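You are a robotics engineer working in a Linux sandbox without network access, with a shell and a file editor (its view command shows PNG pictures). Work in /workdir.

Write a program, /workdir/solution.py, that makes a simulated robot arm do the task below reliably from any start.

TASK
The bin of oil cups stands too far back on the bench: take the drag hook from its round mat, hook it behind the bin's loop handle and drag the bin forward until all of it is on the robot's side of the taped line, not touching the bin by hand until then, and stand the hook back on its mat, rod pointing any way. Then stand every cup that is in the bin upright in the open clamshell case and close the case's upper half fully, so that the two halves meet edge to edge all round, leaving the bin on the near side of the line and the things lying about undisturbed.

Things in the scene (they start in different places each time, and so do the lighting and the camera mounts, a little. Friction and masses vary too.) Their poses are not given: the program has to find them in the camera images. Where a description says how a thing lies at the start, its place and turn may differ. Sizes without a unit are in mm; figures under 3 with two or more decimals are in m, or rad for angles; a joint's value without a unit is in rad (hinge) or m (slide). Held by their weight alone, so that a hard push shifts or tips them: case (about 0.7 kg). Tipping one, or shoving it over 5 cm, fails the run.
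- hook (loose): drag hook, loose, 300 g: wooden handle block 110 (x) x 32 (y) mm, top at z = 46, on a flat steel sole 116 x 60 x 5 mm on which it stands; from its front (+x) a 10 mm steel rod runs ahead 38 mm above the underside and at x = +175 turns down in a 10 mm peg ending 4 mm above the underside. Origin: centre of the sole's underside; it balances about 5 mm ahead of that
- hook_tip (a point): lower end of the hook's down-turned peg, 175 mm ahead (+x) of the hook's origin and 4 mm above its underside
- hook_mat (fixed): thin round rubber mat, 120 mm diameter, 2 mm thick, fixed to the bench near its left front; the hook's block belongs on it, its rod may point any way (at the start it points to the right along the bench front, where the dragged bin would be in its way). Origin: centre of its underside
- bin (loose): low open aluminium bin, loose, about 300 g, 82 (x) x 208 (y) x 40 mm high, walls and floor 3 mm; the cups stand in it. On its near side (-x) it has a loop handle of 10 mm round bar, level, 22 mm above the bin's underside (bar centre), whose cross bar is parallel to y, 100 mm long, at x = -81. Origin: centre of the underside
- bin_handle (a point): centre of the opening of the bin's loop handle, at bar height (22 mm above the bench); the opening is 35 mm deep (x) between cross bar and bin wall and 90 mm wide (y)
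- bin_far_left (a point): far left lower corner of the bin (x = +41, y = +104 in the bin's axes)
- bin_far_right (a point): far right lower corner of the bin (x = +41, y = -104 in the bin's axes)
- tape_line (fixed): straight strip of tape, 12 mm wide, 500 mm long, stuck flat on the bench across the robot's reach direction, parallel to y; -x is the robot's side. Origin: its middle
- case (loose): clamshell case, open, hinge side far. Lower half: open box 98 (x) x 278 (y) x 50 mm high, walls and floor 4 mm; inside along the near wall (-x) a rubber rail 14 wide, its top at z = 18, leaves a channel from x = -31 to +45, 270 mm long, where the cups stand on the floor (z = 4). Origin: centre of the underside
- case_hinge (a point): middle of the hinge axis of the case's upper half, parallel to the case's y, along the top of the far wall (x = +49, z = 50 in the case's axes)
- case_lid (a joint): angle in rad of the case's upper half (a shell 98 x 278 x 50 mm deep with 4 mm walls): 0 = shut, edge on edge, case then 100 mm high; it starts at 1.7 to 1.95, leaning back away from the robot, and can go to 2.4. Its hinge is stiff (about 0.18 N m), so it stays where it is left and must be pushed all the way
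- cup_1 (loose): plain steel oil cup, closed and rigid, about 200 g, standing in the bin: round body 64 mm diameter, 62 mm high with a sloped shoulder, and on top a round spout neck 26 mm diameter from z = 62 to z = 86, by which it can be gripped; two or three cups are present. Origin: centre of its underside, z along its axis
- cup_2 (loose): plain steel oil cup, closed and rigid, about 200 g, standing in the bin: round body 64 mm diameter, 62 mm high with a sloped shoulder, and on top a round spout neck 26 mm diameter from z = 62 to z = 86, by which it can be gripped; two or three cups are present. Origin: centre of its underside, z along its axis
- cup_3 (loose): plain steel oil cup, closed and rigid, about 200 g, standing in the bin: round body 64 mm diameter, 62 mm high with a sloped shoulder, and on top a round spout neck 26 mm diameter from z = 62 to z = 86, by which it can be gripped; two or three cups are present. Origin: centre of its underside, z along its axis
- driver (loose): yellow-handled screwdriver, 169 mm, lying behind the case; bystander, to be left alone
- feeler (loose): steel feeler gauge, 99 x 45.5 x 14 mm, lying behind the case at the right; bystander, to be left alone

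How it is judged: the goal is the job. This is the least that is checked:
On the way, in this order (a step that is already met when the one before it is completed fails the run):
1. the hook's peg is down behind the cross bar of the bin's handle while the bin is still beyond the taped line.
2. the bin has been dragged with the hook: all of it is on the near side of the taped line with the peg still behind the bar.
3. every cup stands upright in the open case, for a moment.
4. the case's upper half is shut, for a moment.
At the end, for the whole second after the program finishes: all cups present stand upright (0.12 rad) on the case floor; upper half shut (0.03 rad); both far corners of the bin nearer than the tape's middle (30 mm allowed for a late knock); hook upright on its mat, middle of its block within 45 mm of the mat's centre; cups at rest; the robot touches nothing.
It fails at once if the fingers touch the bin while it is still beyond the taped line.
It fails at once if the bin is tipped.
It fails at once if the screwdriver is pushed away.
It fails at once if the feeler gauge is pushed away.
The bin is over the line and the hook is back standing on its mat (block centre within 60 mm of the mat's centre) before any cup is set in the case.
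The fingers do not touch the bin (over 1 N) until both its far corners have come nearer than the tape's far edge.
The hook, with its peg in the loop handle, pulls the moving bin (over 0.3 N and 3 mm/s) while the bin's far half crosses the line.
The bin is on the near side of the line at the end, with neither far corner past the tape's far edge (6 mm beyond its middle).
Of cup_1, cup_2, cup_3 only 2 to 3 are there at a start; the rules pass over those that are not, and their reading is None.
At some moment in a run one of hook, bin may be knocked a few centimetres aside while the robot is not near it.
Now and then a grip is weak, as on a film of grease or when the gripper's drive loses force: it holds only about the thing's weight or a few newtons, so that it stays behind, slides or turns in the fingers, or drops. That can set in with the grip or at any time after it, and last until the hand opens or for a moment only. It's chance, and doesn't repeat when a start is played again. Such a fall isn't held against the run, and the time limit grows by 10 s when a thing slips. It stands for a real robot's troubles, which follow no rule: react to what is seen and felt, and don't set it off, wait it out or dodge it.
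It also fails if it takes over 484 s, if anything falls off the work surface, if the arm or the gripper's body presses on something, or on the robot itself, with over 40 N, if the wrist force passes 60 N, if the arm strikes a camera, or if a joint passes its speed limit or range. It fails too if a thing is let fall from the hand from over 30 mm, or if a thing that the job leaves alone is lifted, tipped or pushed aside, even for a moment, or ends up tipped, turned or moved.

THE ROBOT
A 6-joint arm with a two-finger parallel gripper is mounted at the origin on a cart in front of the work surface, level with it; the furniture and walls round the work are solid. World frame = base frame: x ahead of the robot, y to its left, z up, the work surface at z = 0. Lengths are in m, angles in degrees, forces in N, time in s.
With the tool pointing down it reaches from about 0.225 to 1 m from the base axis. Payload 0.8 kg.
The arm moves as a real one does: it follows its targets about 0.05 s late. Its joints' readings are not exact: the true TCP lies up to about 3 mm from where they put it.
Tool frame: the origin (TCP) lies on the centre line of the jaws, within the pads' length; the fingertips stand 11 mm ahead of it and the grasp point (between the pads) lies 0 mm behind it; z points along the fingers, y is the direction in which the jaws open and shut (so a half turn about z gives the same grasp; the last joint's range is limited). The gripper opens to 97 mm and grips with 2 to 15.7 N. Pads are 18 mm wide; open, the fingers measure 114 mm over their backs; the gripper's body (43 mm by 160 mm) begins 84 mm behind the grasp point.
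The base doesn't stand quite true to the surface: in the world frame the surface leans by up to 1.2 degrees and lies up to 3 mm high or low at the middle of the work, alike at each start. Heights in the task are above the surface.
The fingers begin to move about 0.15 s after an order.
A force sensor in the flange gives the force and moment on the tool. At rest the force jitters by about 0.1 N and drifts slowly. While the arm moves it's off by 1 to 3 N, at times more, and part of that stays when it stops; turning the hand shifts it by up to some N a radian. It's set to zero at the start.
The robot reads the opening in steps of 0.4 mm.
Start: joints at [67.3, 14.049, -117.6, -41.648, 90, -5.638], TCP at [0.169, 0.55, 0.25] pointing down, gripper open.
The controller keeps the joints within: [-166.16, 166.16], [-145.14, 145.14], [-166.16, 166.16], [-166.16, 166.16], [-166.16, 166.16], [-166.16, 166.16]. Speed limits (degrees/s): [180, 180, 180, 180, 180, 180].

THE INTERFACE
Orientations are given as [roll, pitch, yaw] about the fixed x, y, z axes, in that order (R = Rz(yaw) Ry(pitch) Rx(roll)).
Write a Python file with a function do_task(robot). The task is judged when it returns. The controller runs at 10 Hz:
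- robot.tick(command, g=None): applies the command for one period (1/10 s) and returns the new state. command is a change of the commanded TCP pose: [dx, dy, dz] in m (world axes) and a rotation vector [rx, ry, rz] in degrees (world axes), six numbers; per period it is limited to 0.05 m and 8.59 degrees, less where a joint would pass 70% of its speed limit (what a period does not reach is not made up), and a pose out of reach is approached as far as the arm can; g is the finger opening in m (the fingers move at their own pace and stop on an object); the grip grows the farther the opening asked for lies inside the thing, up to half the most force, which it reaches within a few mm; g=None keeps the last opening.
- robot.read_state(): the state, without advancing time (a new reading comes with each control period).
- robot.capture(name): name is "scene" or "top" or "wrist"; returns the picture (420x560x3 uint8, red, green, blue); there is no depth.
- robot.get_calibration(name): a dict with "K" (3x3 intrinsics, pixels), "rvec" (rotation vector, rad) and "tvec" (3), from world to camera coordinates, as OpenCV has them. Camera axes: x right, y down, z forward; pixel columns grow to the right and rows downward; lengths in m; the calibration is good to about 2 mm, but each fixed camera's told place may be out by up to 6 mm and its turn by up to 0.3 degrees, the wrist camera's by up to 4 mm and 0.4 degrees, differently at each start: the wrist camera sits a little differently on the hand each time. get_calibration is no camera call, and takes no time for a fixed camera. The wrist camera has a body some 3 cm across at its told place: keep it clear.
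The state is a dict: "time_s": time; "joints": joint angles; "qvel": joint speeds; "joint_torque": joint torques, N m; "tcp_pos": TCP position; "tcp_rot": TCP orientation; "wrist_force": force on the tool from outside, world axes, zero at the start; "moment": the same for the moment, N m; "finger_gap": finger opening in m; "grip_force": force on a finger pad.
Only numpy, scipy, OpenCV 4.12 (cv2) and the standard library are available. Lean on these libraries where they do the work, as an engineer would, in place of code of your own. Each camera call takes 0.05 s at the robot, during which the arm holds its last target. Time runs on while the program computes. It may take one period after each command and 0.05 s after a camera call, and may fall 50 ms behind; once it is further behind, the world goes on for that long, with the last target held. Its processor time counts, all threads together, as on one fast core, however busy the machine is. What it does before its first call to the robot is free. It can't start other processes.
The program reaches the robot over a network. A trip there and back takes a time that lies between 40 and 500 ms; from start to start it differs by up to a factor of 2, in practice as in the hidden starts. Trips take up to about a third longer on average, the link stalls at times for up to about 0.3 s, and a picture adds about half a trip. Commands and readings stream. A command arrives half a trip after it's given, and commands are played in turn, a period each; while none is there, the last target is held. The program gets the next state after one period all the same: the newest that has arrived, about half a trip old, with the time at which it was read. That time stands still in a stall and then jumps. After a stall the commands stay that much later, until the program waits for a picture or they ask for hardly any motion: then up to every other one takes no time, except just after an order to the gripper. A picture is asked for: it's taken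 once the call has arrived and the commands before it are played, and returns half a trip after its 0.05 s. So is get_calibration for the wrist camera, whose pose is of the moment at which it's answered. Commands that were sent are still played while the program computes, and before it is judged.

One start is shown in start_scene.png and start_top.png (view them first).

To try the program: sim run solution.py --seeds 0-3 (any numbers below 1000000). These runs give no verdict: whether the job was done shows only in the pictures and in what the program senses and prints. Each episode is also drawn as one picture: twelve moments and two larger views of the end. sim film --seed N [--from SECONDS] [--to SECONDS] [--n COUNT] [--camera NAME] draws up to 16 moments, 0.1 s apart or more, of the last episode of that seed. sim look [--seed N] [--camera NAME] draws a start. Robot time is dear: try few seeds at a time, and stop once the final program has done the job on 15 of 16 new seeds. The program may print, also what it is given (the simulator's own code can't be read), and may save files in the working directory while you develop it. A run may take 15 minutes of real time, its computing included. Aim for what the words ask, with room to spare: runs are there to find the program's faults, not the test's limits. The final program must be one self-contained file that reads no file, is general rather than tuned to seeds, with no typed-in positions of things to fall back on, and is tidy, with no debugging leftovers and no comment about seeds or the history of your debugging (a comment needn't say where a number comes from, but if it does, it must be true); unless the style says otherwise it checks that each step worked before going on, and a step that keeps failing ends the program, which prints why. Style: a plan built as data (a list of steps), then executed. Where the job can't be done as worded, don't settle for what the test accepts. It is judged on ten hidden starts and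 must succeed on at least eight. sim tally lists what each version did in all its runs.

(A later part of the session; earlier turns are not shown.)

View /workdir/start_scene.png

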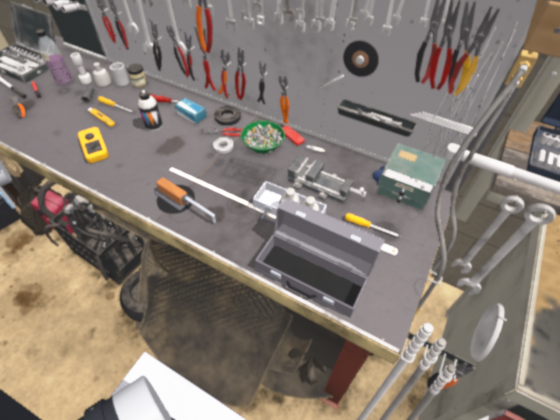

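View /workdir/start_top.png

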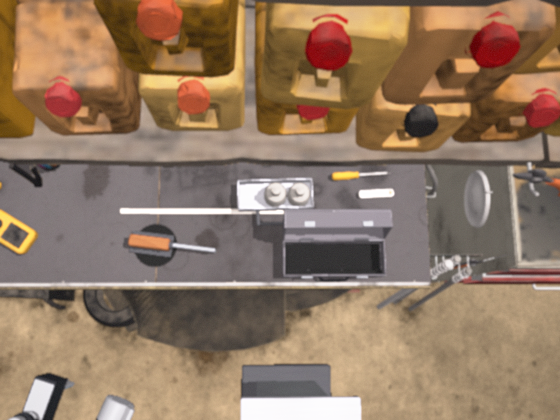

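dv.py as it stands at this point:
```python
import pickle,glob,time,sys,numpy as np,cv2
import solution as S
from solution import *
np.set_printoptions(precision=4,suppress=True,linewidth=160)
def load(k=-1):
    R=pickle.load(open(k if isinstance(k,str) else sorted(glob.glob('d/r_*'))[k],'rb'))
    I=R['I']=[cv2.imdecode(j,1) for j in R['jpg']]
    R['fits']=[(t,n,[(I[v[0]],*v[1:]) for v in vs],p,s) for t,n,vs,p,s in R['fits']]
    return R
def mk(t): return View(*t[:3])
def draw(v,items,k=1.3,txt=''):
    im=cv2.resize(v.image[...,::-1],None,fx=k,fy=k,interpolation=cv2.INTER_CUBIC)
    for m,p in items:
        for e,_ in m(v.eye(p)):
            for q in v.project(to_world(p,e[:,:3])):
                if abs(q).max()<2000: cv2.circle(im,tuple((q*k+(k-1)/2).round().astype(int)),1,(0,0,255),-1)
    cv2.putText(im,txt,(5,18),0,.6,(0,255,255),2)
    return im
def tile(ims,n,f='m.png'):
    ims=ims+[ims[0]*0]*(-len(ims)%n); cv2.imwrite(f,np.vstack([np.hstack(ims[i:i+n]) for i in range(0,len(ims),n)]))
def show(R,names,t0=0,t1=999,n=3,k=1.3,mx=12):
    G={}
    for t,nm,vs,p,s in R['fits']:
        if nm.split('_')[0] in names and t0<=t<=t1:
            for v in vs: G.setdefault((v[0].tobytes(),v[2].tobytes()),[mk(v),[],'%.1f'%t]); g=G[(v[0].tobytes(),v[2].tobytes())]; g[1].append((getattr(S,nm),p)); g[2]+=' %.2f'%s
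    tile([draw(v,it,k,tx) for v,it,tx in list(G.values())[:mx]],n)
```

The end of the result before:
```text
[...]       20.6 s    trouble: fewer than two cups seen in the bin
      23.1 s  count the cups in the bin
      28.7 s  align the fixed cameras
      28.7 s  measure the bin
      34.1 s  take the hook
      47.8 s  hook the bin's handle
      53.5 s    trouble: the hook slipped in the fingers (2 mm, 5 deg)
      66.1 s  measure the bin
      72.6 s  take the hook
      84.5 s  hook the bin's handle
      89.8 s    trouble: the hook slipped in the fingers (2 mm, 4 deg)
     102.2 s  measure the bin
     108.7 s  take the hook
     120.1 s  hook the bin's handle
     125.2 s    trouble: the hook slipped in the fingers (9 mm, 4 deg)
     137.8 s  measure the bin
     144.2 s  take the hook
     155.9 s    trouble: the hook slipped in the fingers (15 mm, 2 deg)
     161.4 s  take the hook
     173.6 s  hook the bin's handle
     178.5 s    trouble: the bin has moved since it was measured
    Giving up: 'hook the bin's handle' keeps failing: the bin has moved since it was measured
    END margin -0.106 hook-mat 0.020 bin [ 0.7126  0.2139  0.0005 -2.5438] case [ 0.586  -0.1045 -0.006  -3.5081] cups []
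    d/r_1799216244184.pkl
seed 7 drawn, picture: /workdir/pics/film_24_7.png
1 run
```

```bash
cd /workdir; grep -v case_model o.txt | head -120; python3 -c "
from dv import *
R=load();show(R,['cup'],0,30,2,1.4);cv2.imwrite('m2.png',cv2.imread('m.png'))
F=[f for f in R['fits'] if f[1]=='hook_model' and f[3][3]==180][1::2]
tile([draw(mk(f[2][0]),[(hook_model,f[3])],2.2,'')[:,400:760] for f in F[:12]],6)"
```

View /workdir/m.png

View /workdir/m2.png

```text
seed 7: ran (195.06 s, 21.11 s of it while the program computed)
  peaks (forces smoothed over 0.04 s; joint_speed as a share of its limit): {'wrist_N': 38.34, 'joint_speed': 0.52}
  printed:
       0.0 s  survey the bench
            pad_model [-0.001  -0.0005 -0.002   0.      0.      0.    ] 2.36 (0.1s)
            mat_model [0.5775 0.3185 0.     0.     0.     0.    ] 1.52 (0.1s)
            bin_model [ 0.7145  0.2135  0.      0.      0.     -2.4234] 1.88 (0.4s)
            hook_model [  0.5785   0.323    0.       0.       0.     -92.1936] 2.80 (0.8s)
            tape_model [0.6585 0.2565 0.     0.     0.     0.    ] 2.58 (0.1s)
       0.0 s  measure the case
      13.0 s  count the cups in the bin
            bin_model [0.7002 0.215  0.     0.     0.     0.1212] 1.91 (0.3s)
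            bin_model [0.6992 0.215  0.0005 0.     0.     0.1212] 1.94 (0.3s)
            cup_model [ 0.0025 -0.0535  0.003   0.      0.      0.    ] 0.53 (0.0s)
            cup_model [0.0065 0.056  0.003  0.     0.     0.    ] 0.52 (0.0s)
      20.6 s  align the fixed cameras
      20.6 s    trouble: fewer than two cups seen in the bin
      23.1 s  count the cups in the bin
            bin_model [ 0.703   0.2161  0.0005  0.      0.     -2.2416] 2.26 (0.1s)
            bin_model [ 0.703   0.2161  0.001   0.      0.     -2.2416] 2.15 (0.1s)
            cup_model [0.01   0.0655 0.003  0.     0.     0.    ] 1.83 (0.0s)
            cup_model [ 0.0095 -0.001   0.003   0.      0.      0.    ] 1.83 (0.0s)
            cup_model [ 0.    -0.053  0.003  0.     0.     0.   ] 0.58 (0.0s)
      28.7 s  align the fixed cameras
            group_model [ 0.002  -0.0005  0.      0.      0.      0.    ] 1.46 (0.0s)
            group_model [-0.0045  0.0005  0.      0.      0.      0.    ] 1.23 (0.0s)
            tape_model [0.6585 0.256  0.0018 0.     0.     0.    ] 2.80 (0.0s)
            mat_model [0.5765 0.3165 0.0031 0.     0.     0.    ] 1.60 (0.0s)
      28.7 s  measure the bin
            bin_model [ 0.7041  0.215   0.001   0.      0.     -2.2416] 2.19 (0.1s)
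            bin_model [ 0.6996  0.215   0.001   0.      0.     -0.2416] 2.04 (0.1s)
            cup_model [ 0.002 -0.053  0.003  0.     0.     0.   ] 0.58 (0.0s)
            cup_model [0.0055 0.0585 0.003  0.     0.     0.    ] 0.64 (0.0s)
      34.1 s  take the hook
            hook_model [  0.5447   0.3065   0.0031   0.       0.     -97.1764] 1.91 (0.3s)
            hook_model [  0.5427   0.3065   0.0031   0.       0.     -96.69  ] 2.31 (0.6s)
            hook_model [ -0.0073   0.       0.0261 180.      -1.337    0.    ] 2.00 (0.3s)
            hook_model [ -0.0077   0.       0.0261 180.      -3.337   -0.3241] 2.04 (0.9s)
            hook_model [ -0.0122   0.       0.0261 180.      -4.1878  -0.3241] 1.98 (0.3s)
            hook_model [ -0.0122   0.       0.0261 180.      -4.1878  -0.3241] 1.98 (0.9s)
      47.8 s  hook the bin's handle
            hook_model [ -0.0122   0.       0.0284 180.      -0.7845  -0.3241] 1.55 (0.3s)
            hook_model [ -0.0117   0.       0.0279 180.       1.2155   0.1621] 1.61 (0.8s)
      53.5 s    trouble: the hook slipped in the fingers (2 mm, 5 deg)
      66.1 s  measure the bin
            bin_model [0.6996 0.215  0.001  0.     0.     0.1219] 2.16 (0.1s)
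            bin_model [0.6991 0.2145 0.001  0.     0.     0.1219] 2.09 (0.1s)
            cup_model [ 0.0015 -0.053   0.003   0.      0.      0.    ] 0.57 (0.0s)
            cup_model [0.006 0.058 0.003 0.    0.    0.   ] 0.62 (0.0s)
      72.6 s  take the hook
            hook_model [0.5874 0.3369 0.0031 0.     0.     5.6076] 2.19 (0.3s)
            hook_model [0.5804 0.3364 0.0031 0.     0.     5.6076] 1.93 (0.6s)
            hook_model [ -0.0073   0.       0.0265 180.      -0.       0.    ] 1.49 (0.3s)
            hook_model [ -0.0073   0.       0.0265 180.      -2.      -0.4862] 1.53 (1.0s)
            hook_model [ -0.0073   0.       0.0261 180.      -4.1878  -0.4862] 1.55 (0.3s)
            hook_model [ -0.0073   0.       0.0261 180.      -4.1878  -0.4862] 1.55 (1.0s)
      84.5 s  hook the bin's handle
            hook_model [ -0.0069   0.       0.0276 180.      -1.8784  -0.4862] 1.48 (0.4s)
            hook_model [ -0.0074   0.       0.0276 180.       0.1216  -0.1621] 1.52 (0.9s)
      89.8 s    trouble: the hook slipped in the fingers (2 mm, 4 deg)
     102.2 s  measure the bin
            bin_model [0.6991 0.2149 0.001  0.     0.     0.1219] 2.16 (0.1s)
            bin_model [0.6986 0.2149 0.0005 0.     0.     0.1219] 2.07 (0.1s)
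            cup_model [ 0.002  -0.0525  0.003   0.      0.      0.    ] 0.56 (0.0s)
            cup_model [0.0065 0.0585 0.003  0.     0.     0.    ] 0.60 (0.0s)
     108.7 s  take the hook
            hook_model [0.5862 0.3376 0.0031 0.     0.     5.    ] 2.17 (0.3s)
            hook_model [0.5802 0.3366 0.0031 0.     0.     5.1621] 1.92 (0.6s)
            hook_model [ -0.008    0.       0.0265 180.       0.2431   0.    ] 1.49 (0.3s)
            hook_model [ -0.0085   0.       0.027  180.      -1.7569  -0.3241] 1.50 (1.0s)
            hook_model [ -0.007    0.       0.027  180.      -3.337   -0.3241] 1.52 (0.3s)
            hook_model [ -0.009    0.       0.027  180.      -4.9576  -0.6483] 1.52 (1.2s)
     120.1 s  hook the bin's handle
            hook_model [ -0.0015   0.       0.0285 180.      -2.5267  -0.6483] 1.51 (0.3s)
            hook_model [ -0.       0.       0.0275 180.      -0.5267  -0.1621] 1.53 (0.9s)
     125.2 s    trouble: the hook slipped in the fingers (9 mm, 4 deg)
     137.8 s  measure the bin
            bin_model [0.6986 0.2149 0.0005 0.     0.     0.1219] 2.14 (0.1s)
            bin_model [0.6986 0.2149 0.0005 0.     0.     0.1219] 2.08 (0.1s)
            cup_model [0.0065 0.0585 0.003  0.     0.     0.    ] 0.60 (0.0s)
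            cup_model [ 0.002  -0.0525  0.003   0.      0.      0.    ] 0.53 (0.0s)
     144.2 s  take the hook
            hook_model [0.5769 0.3369 0.0031 0.     0.     5.    ] 2.30 (0.4s)
            hook_model [0.5764 0.3364 0.0031 0.     0.     5.1621] 1.92 (0.6s)
            hook_model [ -0.0121   0.       0.0269 180.       0.2431   0.    ] 1.51 (0.3s)
            hook_model [ -0.0131   0.       0.0274 180.      -1.2155  -0.3241] 1.53 (0.8s)
            hook_model [ -0.006    0.       0.0414 180.      -0.7293  -0.3241] 1.65 (0.3s)
            hook_model [ -0.008    0.       0.0429 180.      -2.7293  -0.6483] 1.66 (1.0s)
     155.9 s    trouble: the hook slipped in the fingers (15 mm, 2 deg)
     161.4 s  take the hook
            hook_model [0.5801 0.3371 0.0031 0.     0.     5.7697] 1.82 (0.5s)
            hook_model [0.5706 0.3366 0.0031 0.     0.     5.6076] 1.95 (0.7s)
            hook_model [ -0.0088   0.       0.028  180.       0.2431   0.    ] 1.52 (0.3s)
            hook_model [ -0.0088   0.       0.028  180.       0.081   -0.1621] 1.52 (1.0s)
            hook_model [ -0.0091   0.       0.028  180.      -0.7698  -0.1621] 1.52 (0.3s)
            hook_model [ -0.0091   0.       0.028  180.      -0.7698  -0.1621] 1.52 (1.1s)
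     173.6 s  hook the bin's handle
            hook_model [ -0.0084   0.       0.0291 180.       0.5672  -0.1621] 1.54 (0.3s)
            hook_model [ -0.0074   0.       0.0286 180.       2.5672   0.3241] 1.59 (1.1s)
            bin_model [ 0.7126  0.2139  0.0005  0.      0.     -2.5438] 2.20 (1.5s)
     178.5 s    trouble: the bin has moved since it was measured
    Giving up: 'hook the bin's handle' keeps failing: the bin has moved since it was measured
    END margin -0.106 hook-mat 0.020 bin [ 0.7126  0.2139  0.0005 -2.5438] case [ 0.586  -0.1045 -0.006  -3.5081] cups []
    d/r_1799216244184.pkl
seed 7 drawn, picture: /workdir/pics/film_24_7.png
1 run
```

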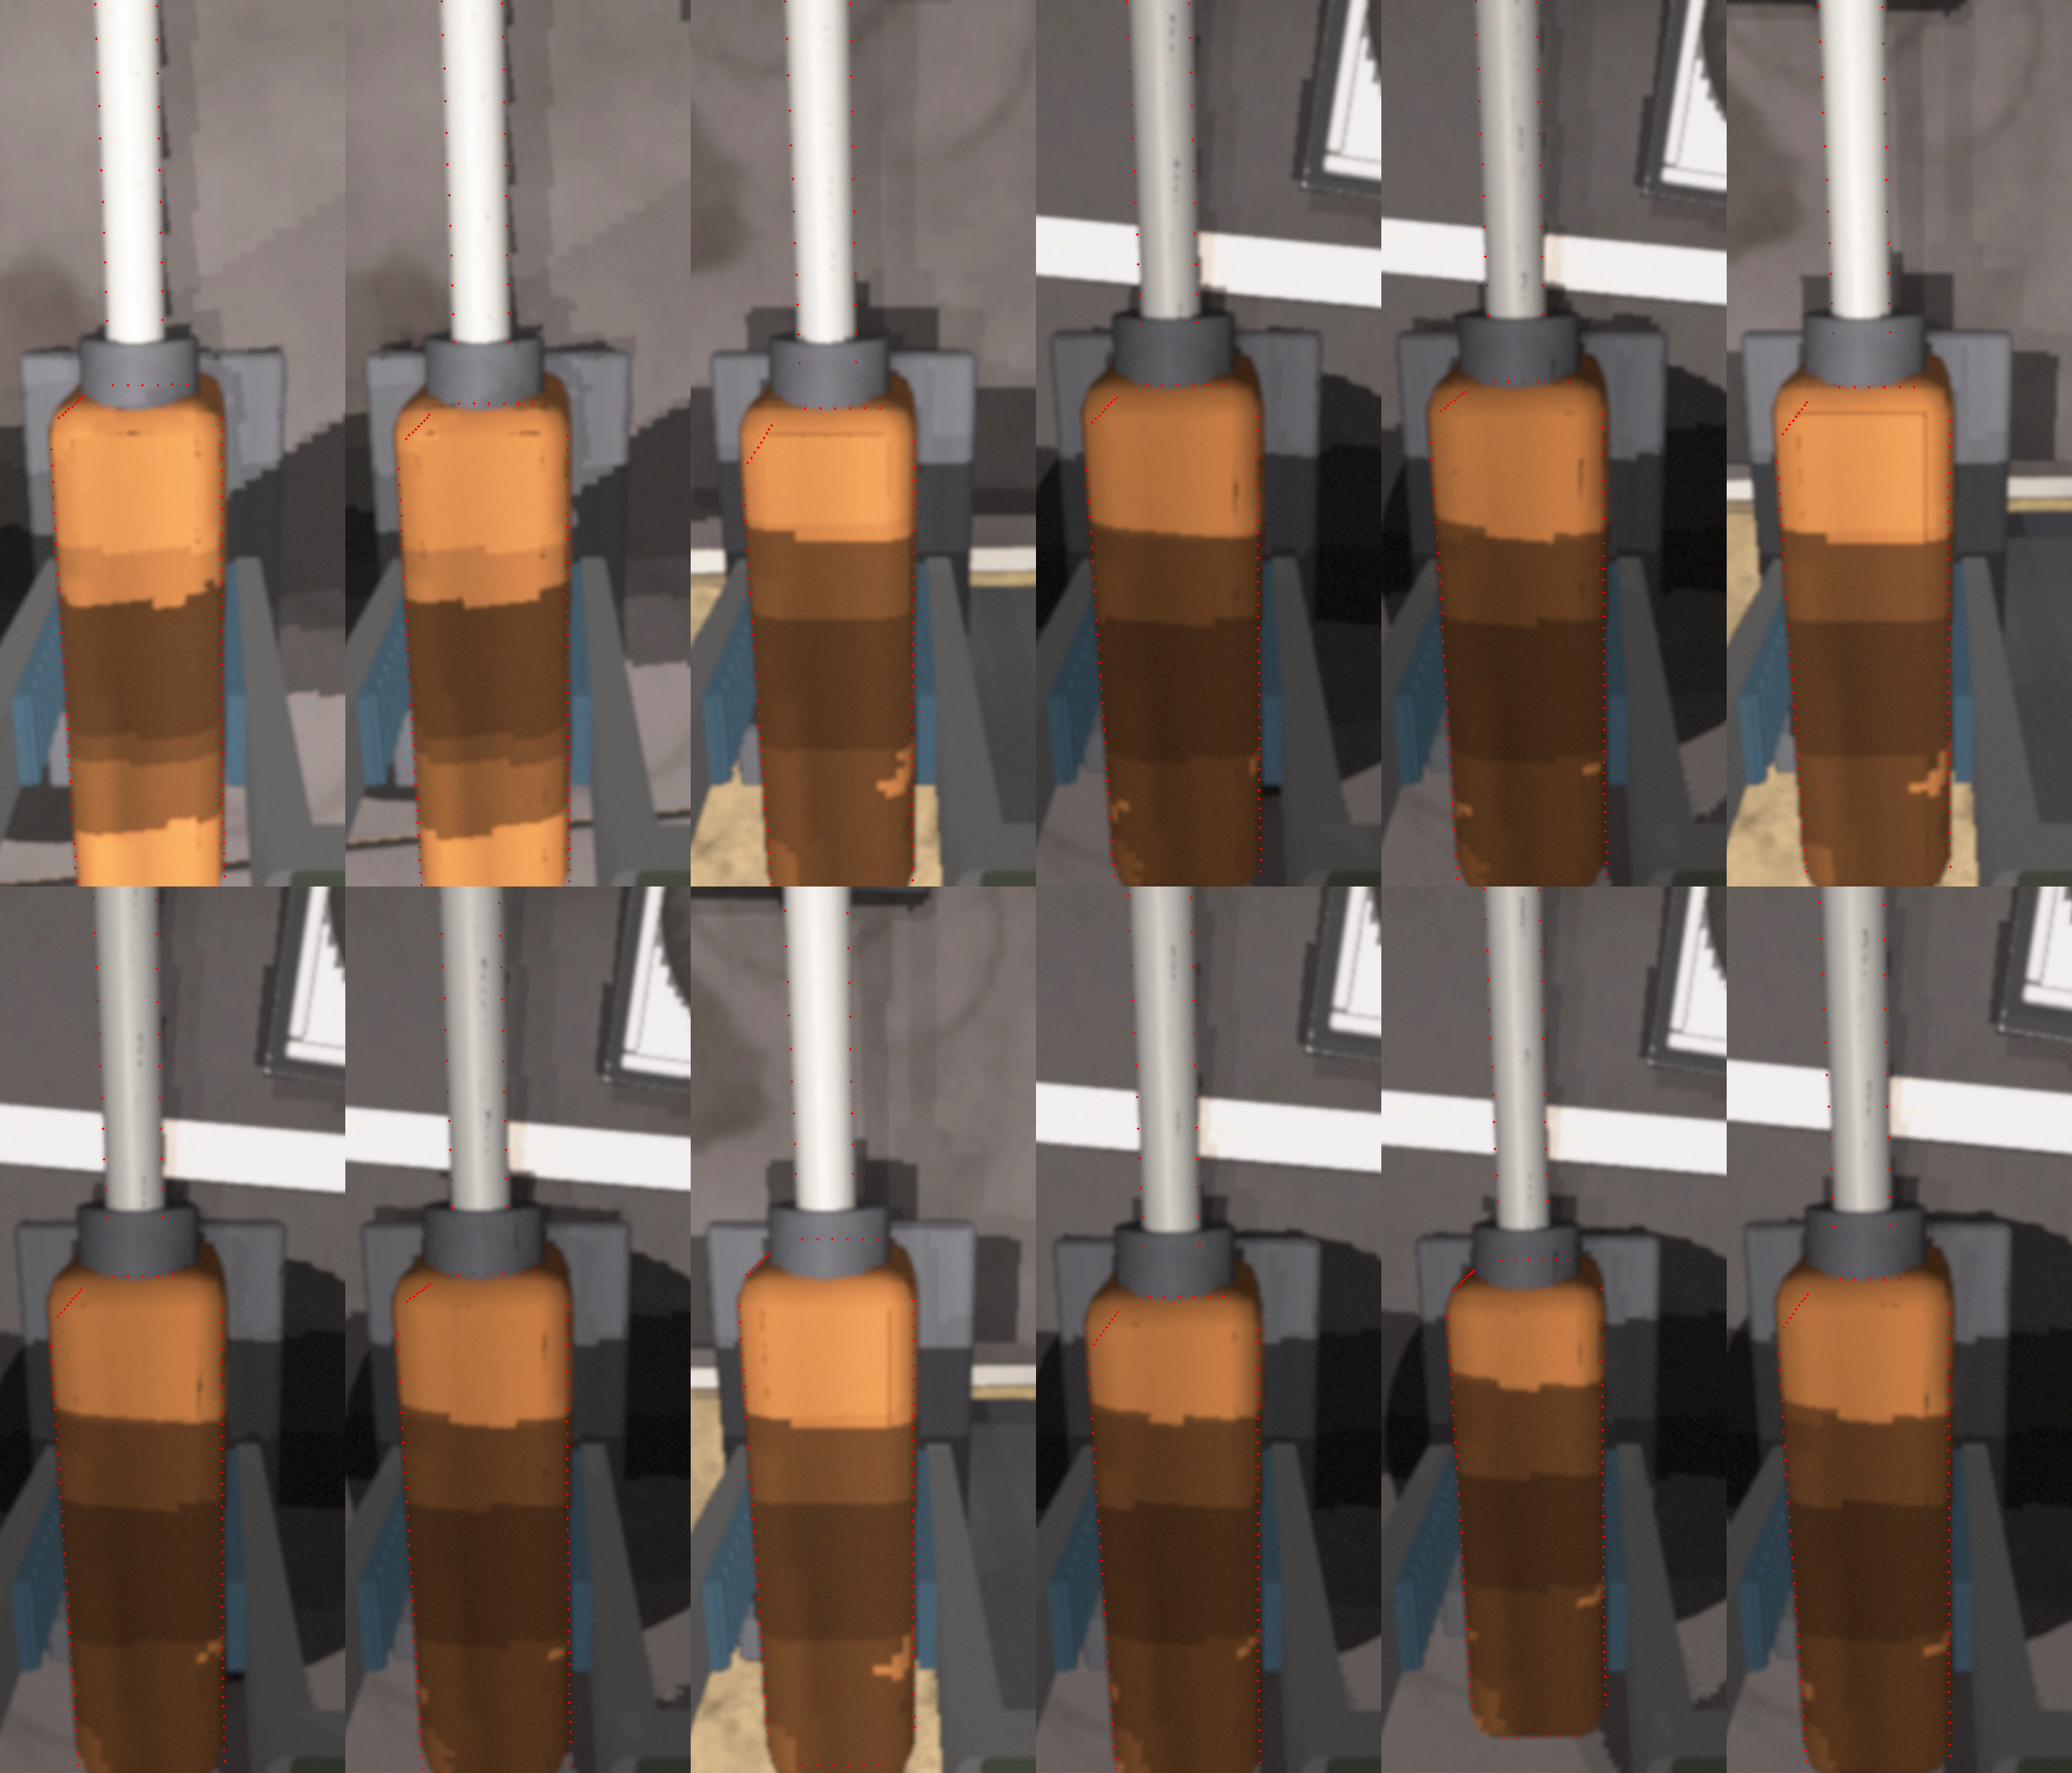

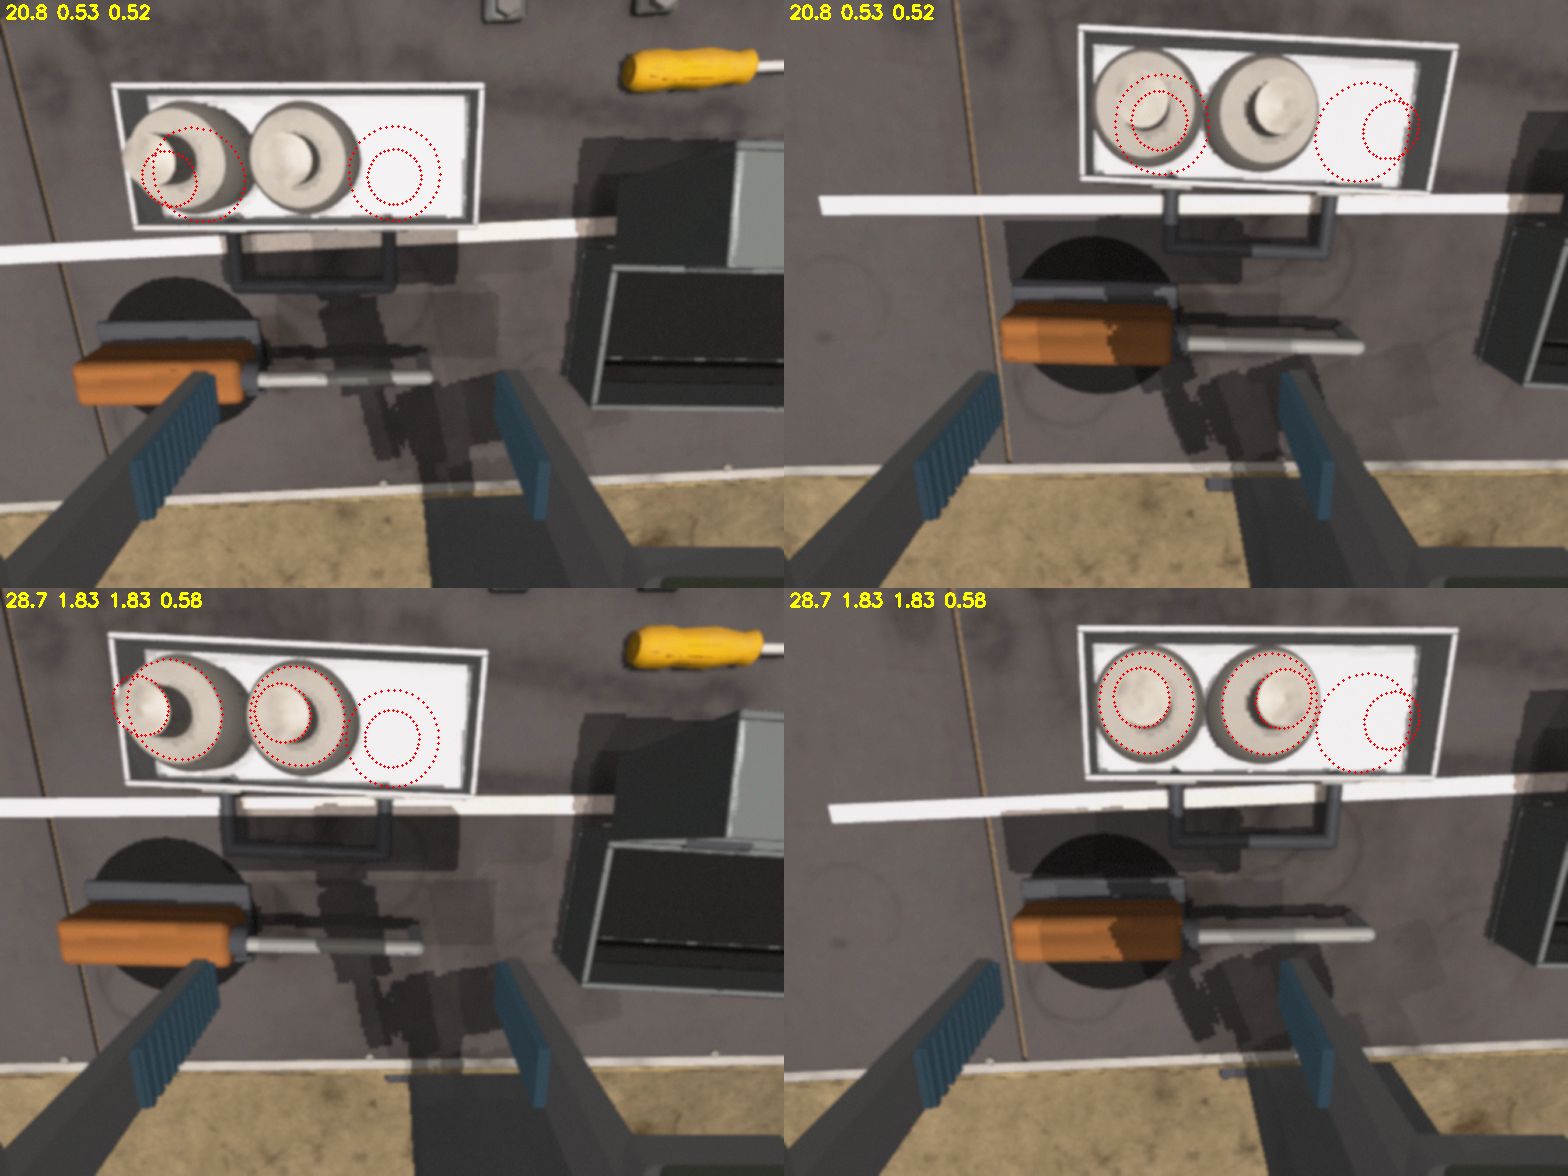

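```bash
cd /workdir; cat > lg.py <<'E'
from dv import *
R=load(sys.argv[1] if '/' in sys.argv[1] else int(sys.argv[1]));t0,t1=map(float,sys.argv[2:4]);k=int(sys.argv[4]) if len(sys.argv)>4 else 1
for s in [s for s in R['states'] if t0<=s['time_s']<=t1][::k]: print('%.2f'%s['time_s'],(s['tcp_pos']*1e3).round(1),s['wrist_force'].round(1),'%.1f %.1f'%(s['finger_gap']*1e3,s['grip_force']),(np.array(s['cmd'][:3])*1e3).round(1),s['g'])
E
python3 lg.py -1 41 46 2; echo; python3 lg.py -1 59.5 64.5; echo; python3 lg.py -1 151.5 160.5
```

```bash
cd /workdir; cat > t7.py <<'E'
from dv import *
from scipy.optimize import minimize
R=load()
F=[f for f in R['fits'] if f[1]=='hook_model' and len(f[2])==1 and f[3][3]==0]
def hm(xr,xf,rr=.0045):
    def m(eye):
        b=box_outline((-0.055, -0.016, 0.005), (0.055, 0.016, 0.046), eye, 0.003, 0.006); b=b[b[:,0]<.048]
        w=[b]+([edge((xr,-.006,.046),(xr,.006,.046),(1,0,0),.001)] if xr else [])
        g=[cylinder_outline((0.07, 0, 0.038), (0.175, 0, 0.038), rr, eye)]+([edge((xf,-.004,.043),(xf,.004,.043),(-1,0,0),.0007)] if xf else [])
        return [(np.vstack(w),'warm'),(np.vstack(g),'grey')]
    return m
ims=[]
for f in F:
    v=mk(f[2][0]);p,s=fit(hm(0,0),[v],f[3],leeway(.008,.008,0,yaw=1),.001,.00025)
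    X=np.arange(.048,.075,.00025)
    print(f[3][:3],p[:3],s,X[np.argmax([scores(hm(x,0),[v],p[None],.0005)[0] for x in X])],X[np.argmax([scores(hm(0,x),[v],p[None],.0005)[0] for x in X])],
      [round(scores(hm(0,0,r),[v],p[None],.0005)[0],2) for r in (.004,.0045,.005)], fit(hm(.055,.066),[v],p,leeway(.004,.004,.01),.001)[0][:3])
E
python3 t7.py
```

```text
41.03 [543.6 297.1 153.9] [-4.2 -3.  -0.1] 96.4 0.0 [-0.1  0.5 -8.8] None
41.33 [543.6 297.1 153.9] [-4.3 -3.2 -0.2] 96.4 0.0 [ -0.3   0.9 -15.5] None
41.48 [543.6 297.1 153.9] [-4.3 -3.3  0.1] 96.4 0.0 [ -0.2   0.8 -13.1] None
41.65 [544.6 297.6 154.3] [-4.8 -3.1  0.6] 86.2 0.0 [-0.1  0.2 -3.1] None
41.88 [543.8 299.3 125.3] [-3.6 -3.5 -0.2] 60.8 0.0 [0. 0. 0.] None
42.78 [542.1 301.9  72.7] [-4.8 -3.2  0.3] 60.0 0.0 [ 0.1 -0.4 -0.5] None
43.00 [542.1 301.9  72.7] [-4.7 -3.2  0.3] 60.0 0.0 [ 0.   0.  -3.2] None
43.20 [542.1 301.9  72.7] [-4.9 -3.2  0.2] 60.0 0.0 [ 0.   0.  -6.3] None
43.36 [542.1 301.9  72.7] [-4.9 -3.1  0. ] 60.0 0.0 [ 0.  0. -7.] None
43.56 [542.8 302.3  69.6] [-4.2 -3.4 -0.2] 60.0 0.0 [ 0.  0. -5.] None
43.82 [542.1 301.9  55.5] [-4.4 -3.3  0.2] 60.0 0.0 [ 0.   0.  -1.1] None
44.00 [542.9 302.2  50.2] [-4.8 -2.5  0.3] 60.0 0.0 [0. 0. 0.] None
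44.81 [542.  301.9  26.9] [-4.6 -3.   0.6] 34.5 0.0 [0. 0. 0.] None
45.06 [542.  301.8  26.9] [-4.  -2.7 -0.2] 32.1 7.8 [0. 0. 0.] None
45.27 [542.  301.8  26.9] [-4.1 -2.6 -0.3] 32.1 7.8 [0. 0. 0.] None
45.45 [542.  301.8  26.9] [-4.  -2.8 -0.2] 32.1 7.8 [0. 0. 0.] None

59.83 [588.4 337.6  43. ] [-0.3 -3.2 -2.6] 32.1 7.8 [0. 0. 0.] None
59.94 [588.4 337.6  43. ] [-0.1 -3.2 -2.4] 32.1 7.8 [ 0.   0.  -0.8] None
60.04 [588.4 337.6  43. ] [-0.1 -3.3 -2.8] 32.1 7.8 [ 0.   0.  -0.8] None
60.15 [588.4 337.6  43. ] [-0.1 -3.4 -2.8] 32.1 7.8 [ 0.   0.  -0.8] None
60.25 [588.4 337.6  43. ] [-0.4 -3.2 -2.5] 32.1 7.8 [ 0.   0.  -0.8] None
60.28 [588.4 337.6  43. ] [-0.1 -3.2 -2.4] 32.1 7.8 [ 0.   0.  -0.8] None
60.38 [588.4 337.6  43. ] [-0.2 -3.2 -2.8] 32.1 7.8 [ 0.   0.  -0.8] None
60.52 [588.7 337.7  43.2] [-0.2 -3.4 -2.9] 32.1 7.8 [ 0.   0.  -0.8] None
60.52 [588.7 337.7  43.2] [-0.2 -3.4 -2.9] 32.1 7.8 [ 0.   0.  -0.8] None
60.73 [588.6 337.7  41.7] [-0.3 -2.9 -2.3] 32.1 7.8 [ 0.   0.  -0.8] None
60.84 [588.5 337.6  40.4] [-0.2 -3.4 -2.5] 32.1 7.8 [ 0.   0.  -0.8] None
60.94 [588.4 337.6  39.4] [-0.2 -3.1 -2.8] 32.1 7.8 [ 0.   0.  -0.8] None
61.04 [588.4 337.6  38.9] [-0.5 -3.2 -2.4] 32.1 7.8 [ 0.   0.  -0.8] None
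61.13 [588.4 337.6  38.2] [-0.6 -3.2 -2.7] 32.1 7.8 [ 0.   0.  -0.8] None
61.23 [588.4 337.6  37.3] [-0.5 -3.2 -3.3] 32.1 7.8 [ 0.   0.  -0.8] None
61.34 [588.3 337.6  36.4] [-0.3 -3.3 -2.5] 32.1 7.8 [ 0.   0.  -0.8] None
61.44 [588.3 337.6  35.6] [-0.3 -3.  -2.7] 32.1 7.8 [ 0.   0.  -0.8] None
61.51 [588.3 337.6  35. ] [-0.4 -2.8 -2.6] 32.1 7.8 [ 0.   0.  -0.8] None
61.61 [588.3 337.5  34.2] [-0.1 -2.8 -3.2] 32.1 7.8 [ 0.   0.  -0.8] None
61.73 [588.3 337.5  33.2] [-0.3 -3.3 -3.2] 32.1 7.8 [ 0.   0.  -0.8] None
61.83 [588.2 337.5  32.5] [-0.2 -3.1 -2.6] 32.1 7.8 [ 0.   0.  -0.8] None
61.92 [588.2 337.5  31.7] [-0.3 -3.  -2.4] 32.1 7.8 [ 0.   0.  -0.8] None
62.04 [588.2 337.5  30.7] [ 0.2 -3.1 -2.7] 32.1 7.8 [ 0.   0.  -0.8] None
62.14 [588.1 337.5  29.9] [-0.4 -3.5 -2.7] 32.1 7.8 [ 0.   0.  -0.8] None
62.24 [588.1 337.5  29.1] [-0.2 -3.  -2.9] 32.1 7.8 [ 0.   0.  -0.5] None
62.32 [588.1 337.4  28.4] [-0.4 -3.4 -2.9] 32.1 7.8 [0. 0. 0.] None
62.36 [588.1 337.4  28.1] [-0.6 -3.3 -2.7] 32.1 7.8 [0. 0. 0.] None
62.46 [588.3 337.5  27.7] [-2.  -4.3  1. ] 32.1 7.8 [0. 0. 0.] None
62.62 [588.6 337.4  27.2] [-3.6 -6.7  6.4] 32.1 7.9 [0. 0. 0.] None
62.73 [588.8 337.3  26.9] [-6.  -8.1 10.8] 32.1 7.8 [0. 0. 3.] None
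62.83 [589.1 337.4  26.7] [-6.2 -8.3 11.6] 32.1 7.8 [0. 0. 0.] None
62.90 [589.2 337.4  26.6] [-5.  -8.4 11.4] 32.1 7.8 [0. 0. 0.] None
63.58 [589.2 337.4  26.6] [-4.1 -7.8 12.6] 32.1 7.8 [0. 0. 0.] None
63.68 [589.2 337.4  26.6] [-4.1 -7.7 12.5] 32.1 7.8 [0. 0. 0.] 0.055
63.78 [589.2 337.4  26.6] [-3.8 -7.6 12.6] 32.1 7.8 [0. 0. 0.] None
63.88 [589.2 337.4  26.6] [-4.3 -7.9 12.5] 32.1 7.8 [0. 0. 0.] None

151.57 [580.5 338.4  71.8] [-0.2 -3.4  0.2] 60.0 0.0 [ 0.   0.  -6.3] None
151.68 [581.1 338.6  68. ] [-0.5 -3.1  0.4] 60.0 0.0 [ 0.  0. -5.] None
151.78 [581.1 338.6  61.6] [-0.4 -2.7 -0.6] 60.0 0.0 [ 0.   0.  -3.2] None
151.83 [580.8 338.5  57.7] [-0.9 -2.7 -0.3] 60.0 0.0 [ 0.   0.  -1.1] None
151.90 [580.3 338.3  52.2] [-1.3 -2.8 -0.6] 60.0 0.0 [0. 0. 0.] 0.0
152.00 [580.1 338.2  44.4] [ 0.6 -3.6  0.1] 60.0 0.0 [0. 0. 0.] None
152.17 [579.8 338.   33.8] [-0.8 -3.6 -0.4] 60.0 0.0 [0. 0. 0.] None
152.87 [579.7 338.   27.4] [ 1.2 -5.  -0.6] 32.1 7.8 [0. 0. 0.] None
152.92 [579.6 338.2  27.4] [-0.7 -3.5 -0.2] 32.1 7.8 [0. 0. 0.] None
153.02 [579.6 338.2  27.4] [-0.8 -2.9 -0. ] 32.1 7.8 [0. 0. 0.] None
153.18 [579.7 338.2  27.5] [-0.3 -3.3  0.2] 32.1 7.8 [0. 0. 0.] None
153.30 [579.7 338.2  27.5] [-0.4 -3.1  0.1] 32.1 7.8 [0. 0. 0.] None
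155.14 [580.1 338.3  27.3] [-1.2 -4.9  1.7] 32.1 7.8 [0. 0. 1.] None
155.24 [580.1 338.3  27.3] [-1.  -4.8  1.9] 32.1 7.8 [0.  0.  2.7] None
155.45 [580.1 338.3  27.3] [-1.1 -4.8  1.8] 32.1 7.8 [0.  0.  3.8] None
155.57 [580.1 338.3  27.3] [-1.2 -5.2  1.6] 32.1 7.8 [0.  0.  3.7] None
155.68 [580.1 338.3  27.3] [-1.1 -4.9  1.8] 32.1 7.8 [0.  0.  2.7] None
155.78 [580.1 338.3  27.3] [-1.2 -4.8  1.9] 32.1 7.8 [0. 0. 1.] None
155.88 [580.1 338.3  27.2] [ 0.9 -3.9  1.7] 32.1 7.9 [0. 0. 0.] None
157.96 [580.4 338.2  43.1] [ 0.4 -2.7 -2.6] 32.1 7.8 [0.  0.  2.3] None
158.04 [580.4 338.2  43.1] [ 0.3 -2.6 -2.3] 32.1 7.8 [0.  0.  5.6] None
158.14 [580.4 338.3  43.1] [ 0.5 -2.7 -2.4] 32.1 7.8 [0.  0.  5.6] None
158.27 [580.4 338.3  43.1] [ 0.3 -2.5 -2.5] 32.1 7.8 [0.  0.  2.3] None
158.37 [580.4 338.3  43.1] [ 0.3 -2.8 -2.6] 32.1 7.8 [0. 0. 0.] None
158.47 [580.3 338.2  43.6] [-0.3 -2.5 -2.9] 32.1 7.8 [0. 0. 0.] None
159.12 [581.  338.6  61. ] [-0.8 -2.6  3. ] 0.4 1.8 [0. 0. 0.] None
159.22 [581.  338.6  61. ] [-0.6 -2.8  3.1] 0.4 1.8 [0. 0. 0.] 0.055
159.32 [581.  338.6  61. ] [-0.1 -2.5  3.8] 0.4 2.1 [0. 0. 0.] None
159.43 [580.9 338.6  61. ] [-0.5 -2.6  4.1] 0.4 2.3 [0. 0. 0.] None
160.10 [581.4 336.4  60.9] [-17.2 -18.2  30.3] 5.9 15.5 [0. 0. 0.] None
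160.20 [581.4 336.4  60.9] [-17.2 -18.1  30.5] 5.9 15.5 [0. 0. 0.] None
160.30 [581.4 336.4  60.9] [-17.3 -18.2  30.6] 5.9 15.5 [0. 0. 0.] None
160.40 [581.4 336.4  60.9] [-17.2 -18.2  30.6] 5.9 15.5 [0. 0. 0.] None
160.47 [581.4 336.4  60.9] [-17.2 -18.1  30.7] 5.9 15.5 [0.  0.  1.8] None
```

```text
[0.5427 0.3065 0.0031] [0.5425 0.3058 0.0031] 2.44444046762625 0.05475000000000001 0.06575000000000002 [np.float64(2.45), np.float64(2.44), np.float64(2.39)] [0.5425 0.3063 0.0016]
[0.5804 0.3364 0.0031] [0.5869 0.3369 0.0031] 2.0256698070151367 0.053000000000000005 0.06400000000000002 [np.float64(2.06), np.float64(2.03), np.float64(1.97)] [ 0.5844  0.3369 -0.0014]
[0.5802 0.3366 0.0031] [0.5855 0.3371 0.0031] 2.04739300790007 0.053500000000000006 0.06500000000000002 [np.float64(2.08), np.float64(2.05), np.float64(1.99)] [0.584  0.3371 0.0006]
[0.5764 0.3364 0.0031] [0.5774 0.3366 0.0031] 2.029088488471096 0.053750000000000006 0.06475000000000002 [np.float64(2.07), np.float64(2.03), np.float64(1.96)] [ 0.5754  0.3366 -0.0009]
[0.5706 0.3366 0.0031] [0.5764 0.3374 0.0031] 2.06323412928935 0.053250000000000006 0.06425000000000002 [np.float64(2.11), np.float64(2.06), np.float64(1.98)] [ 0.5734  0.3374 -0.0044]
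```

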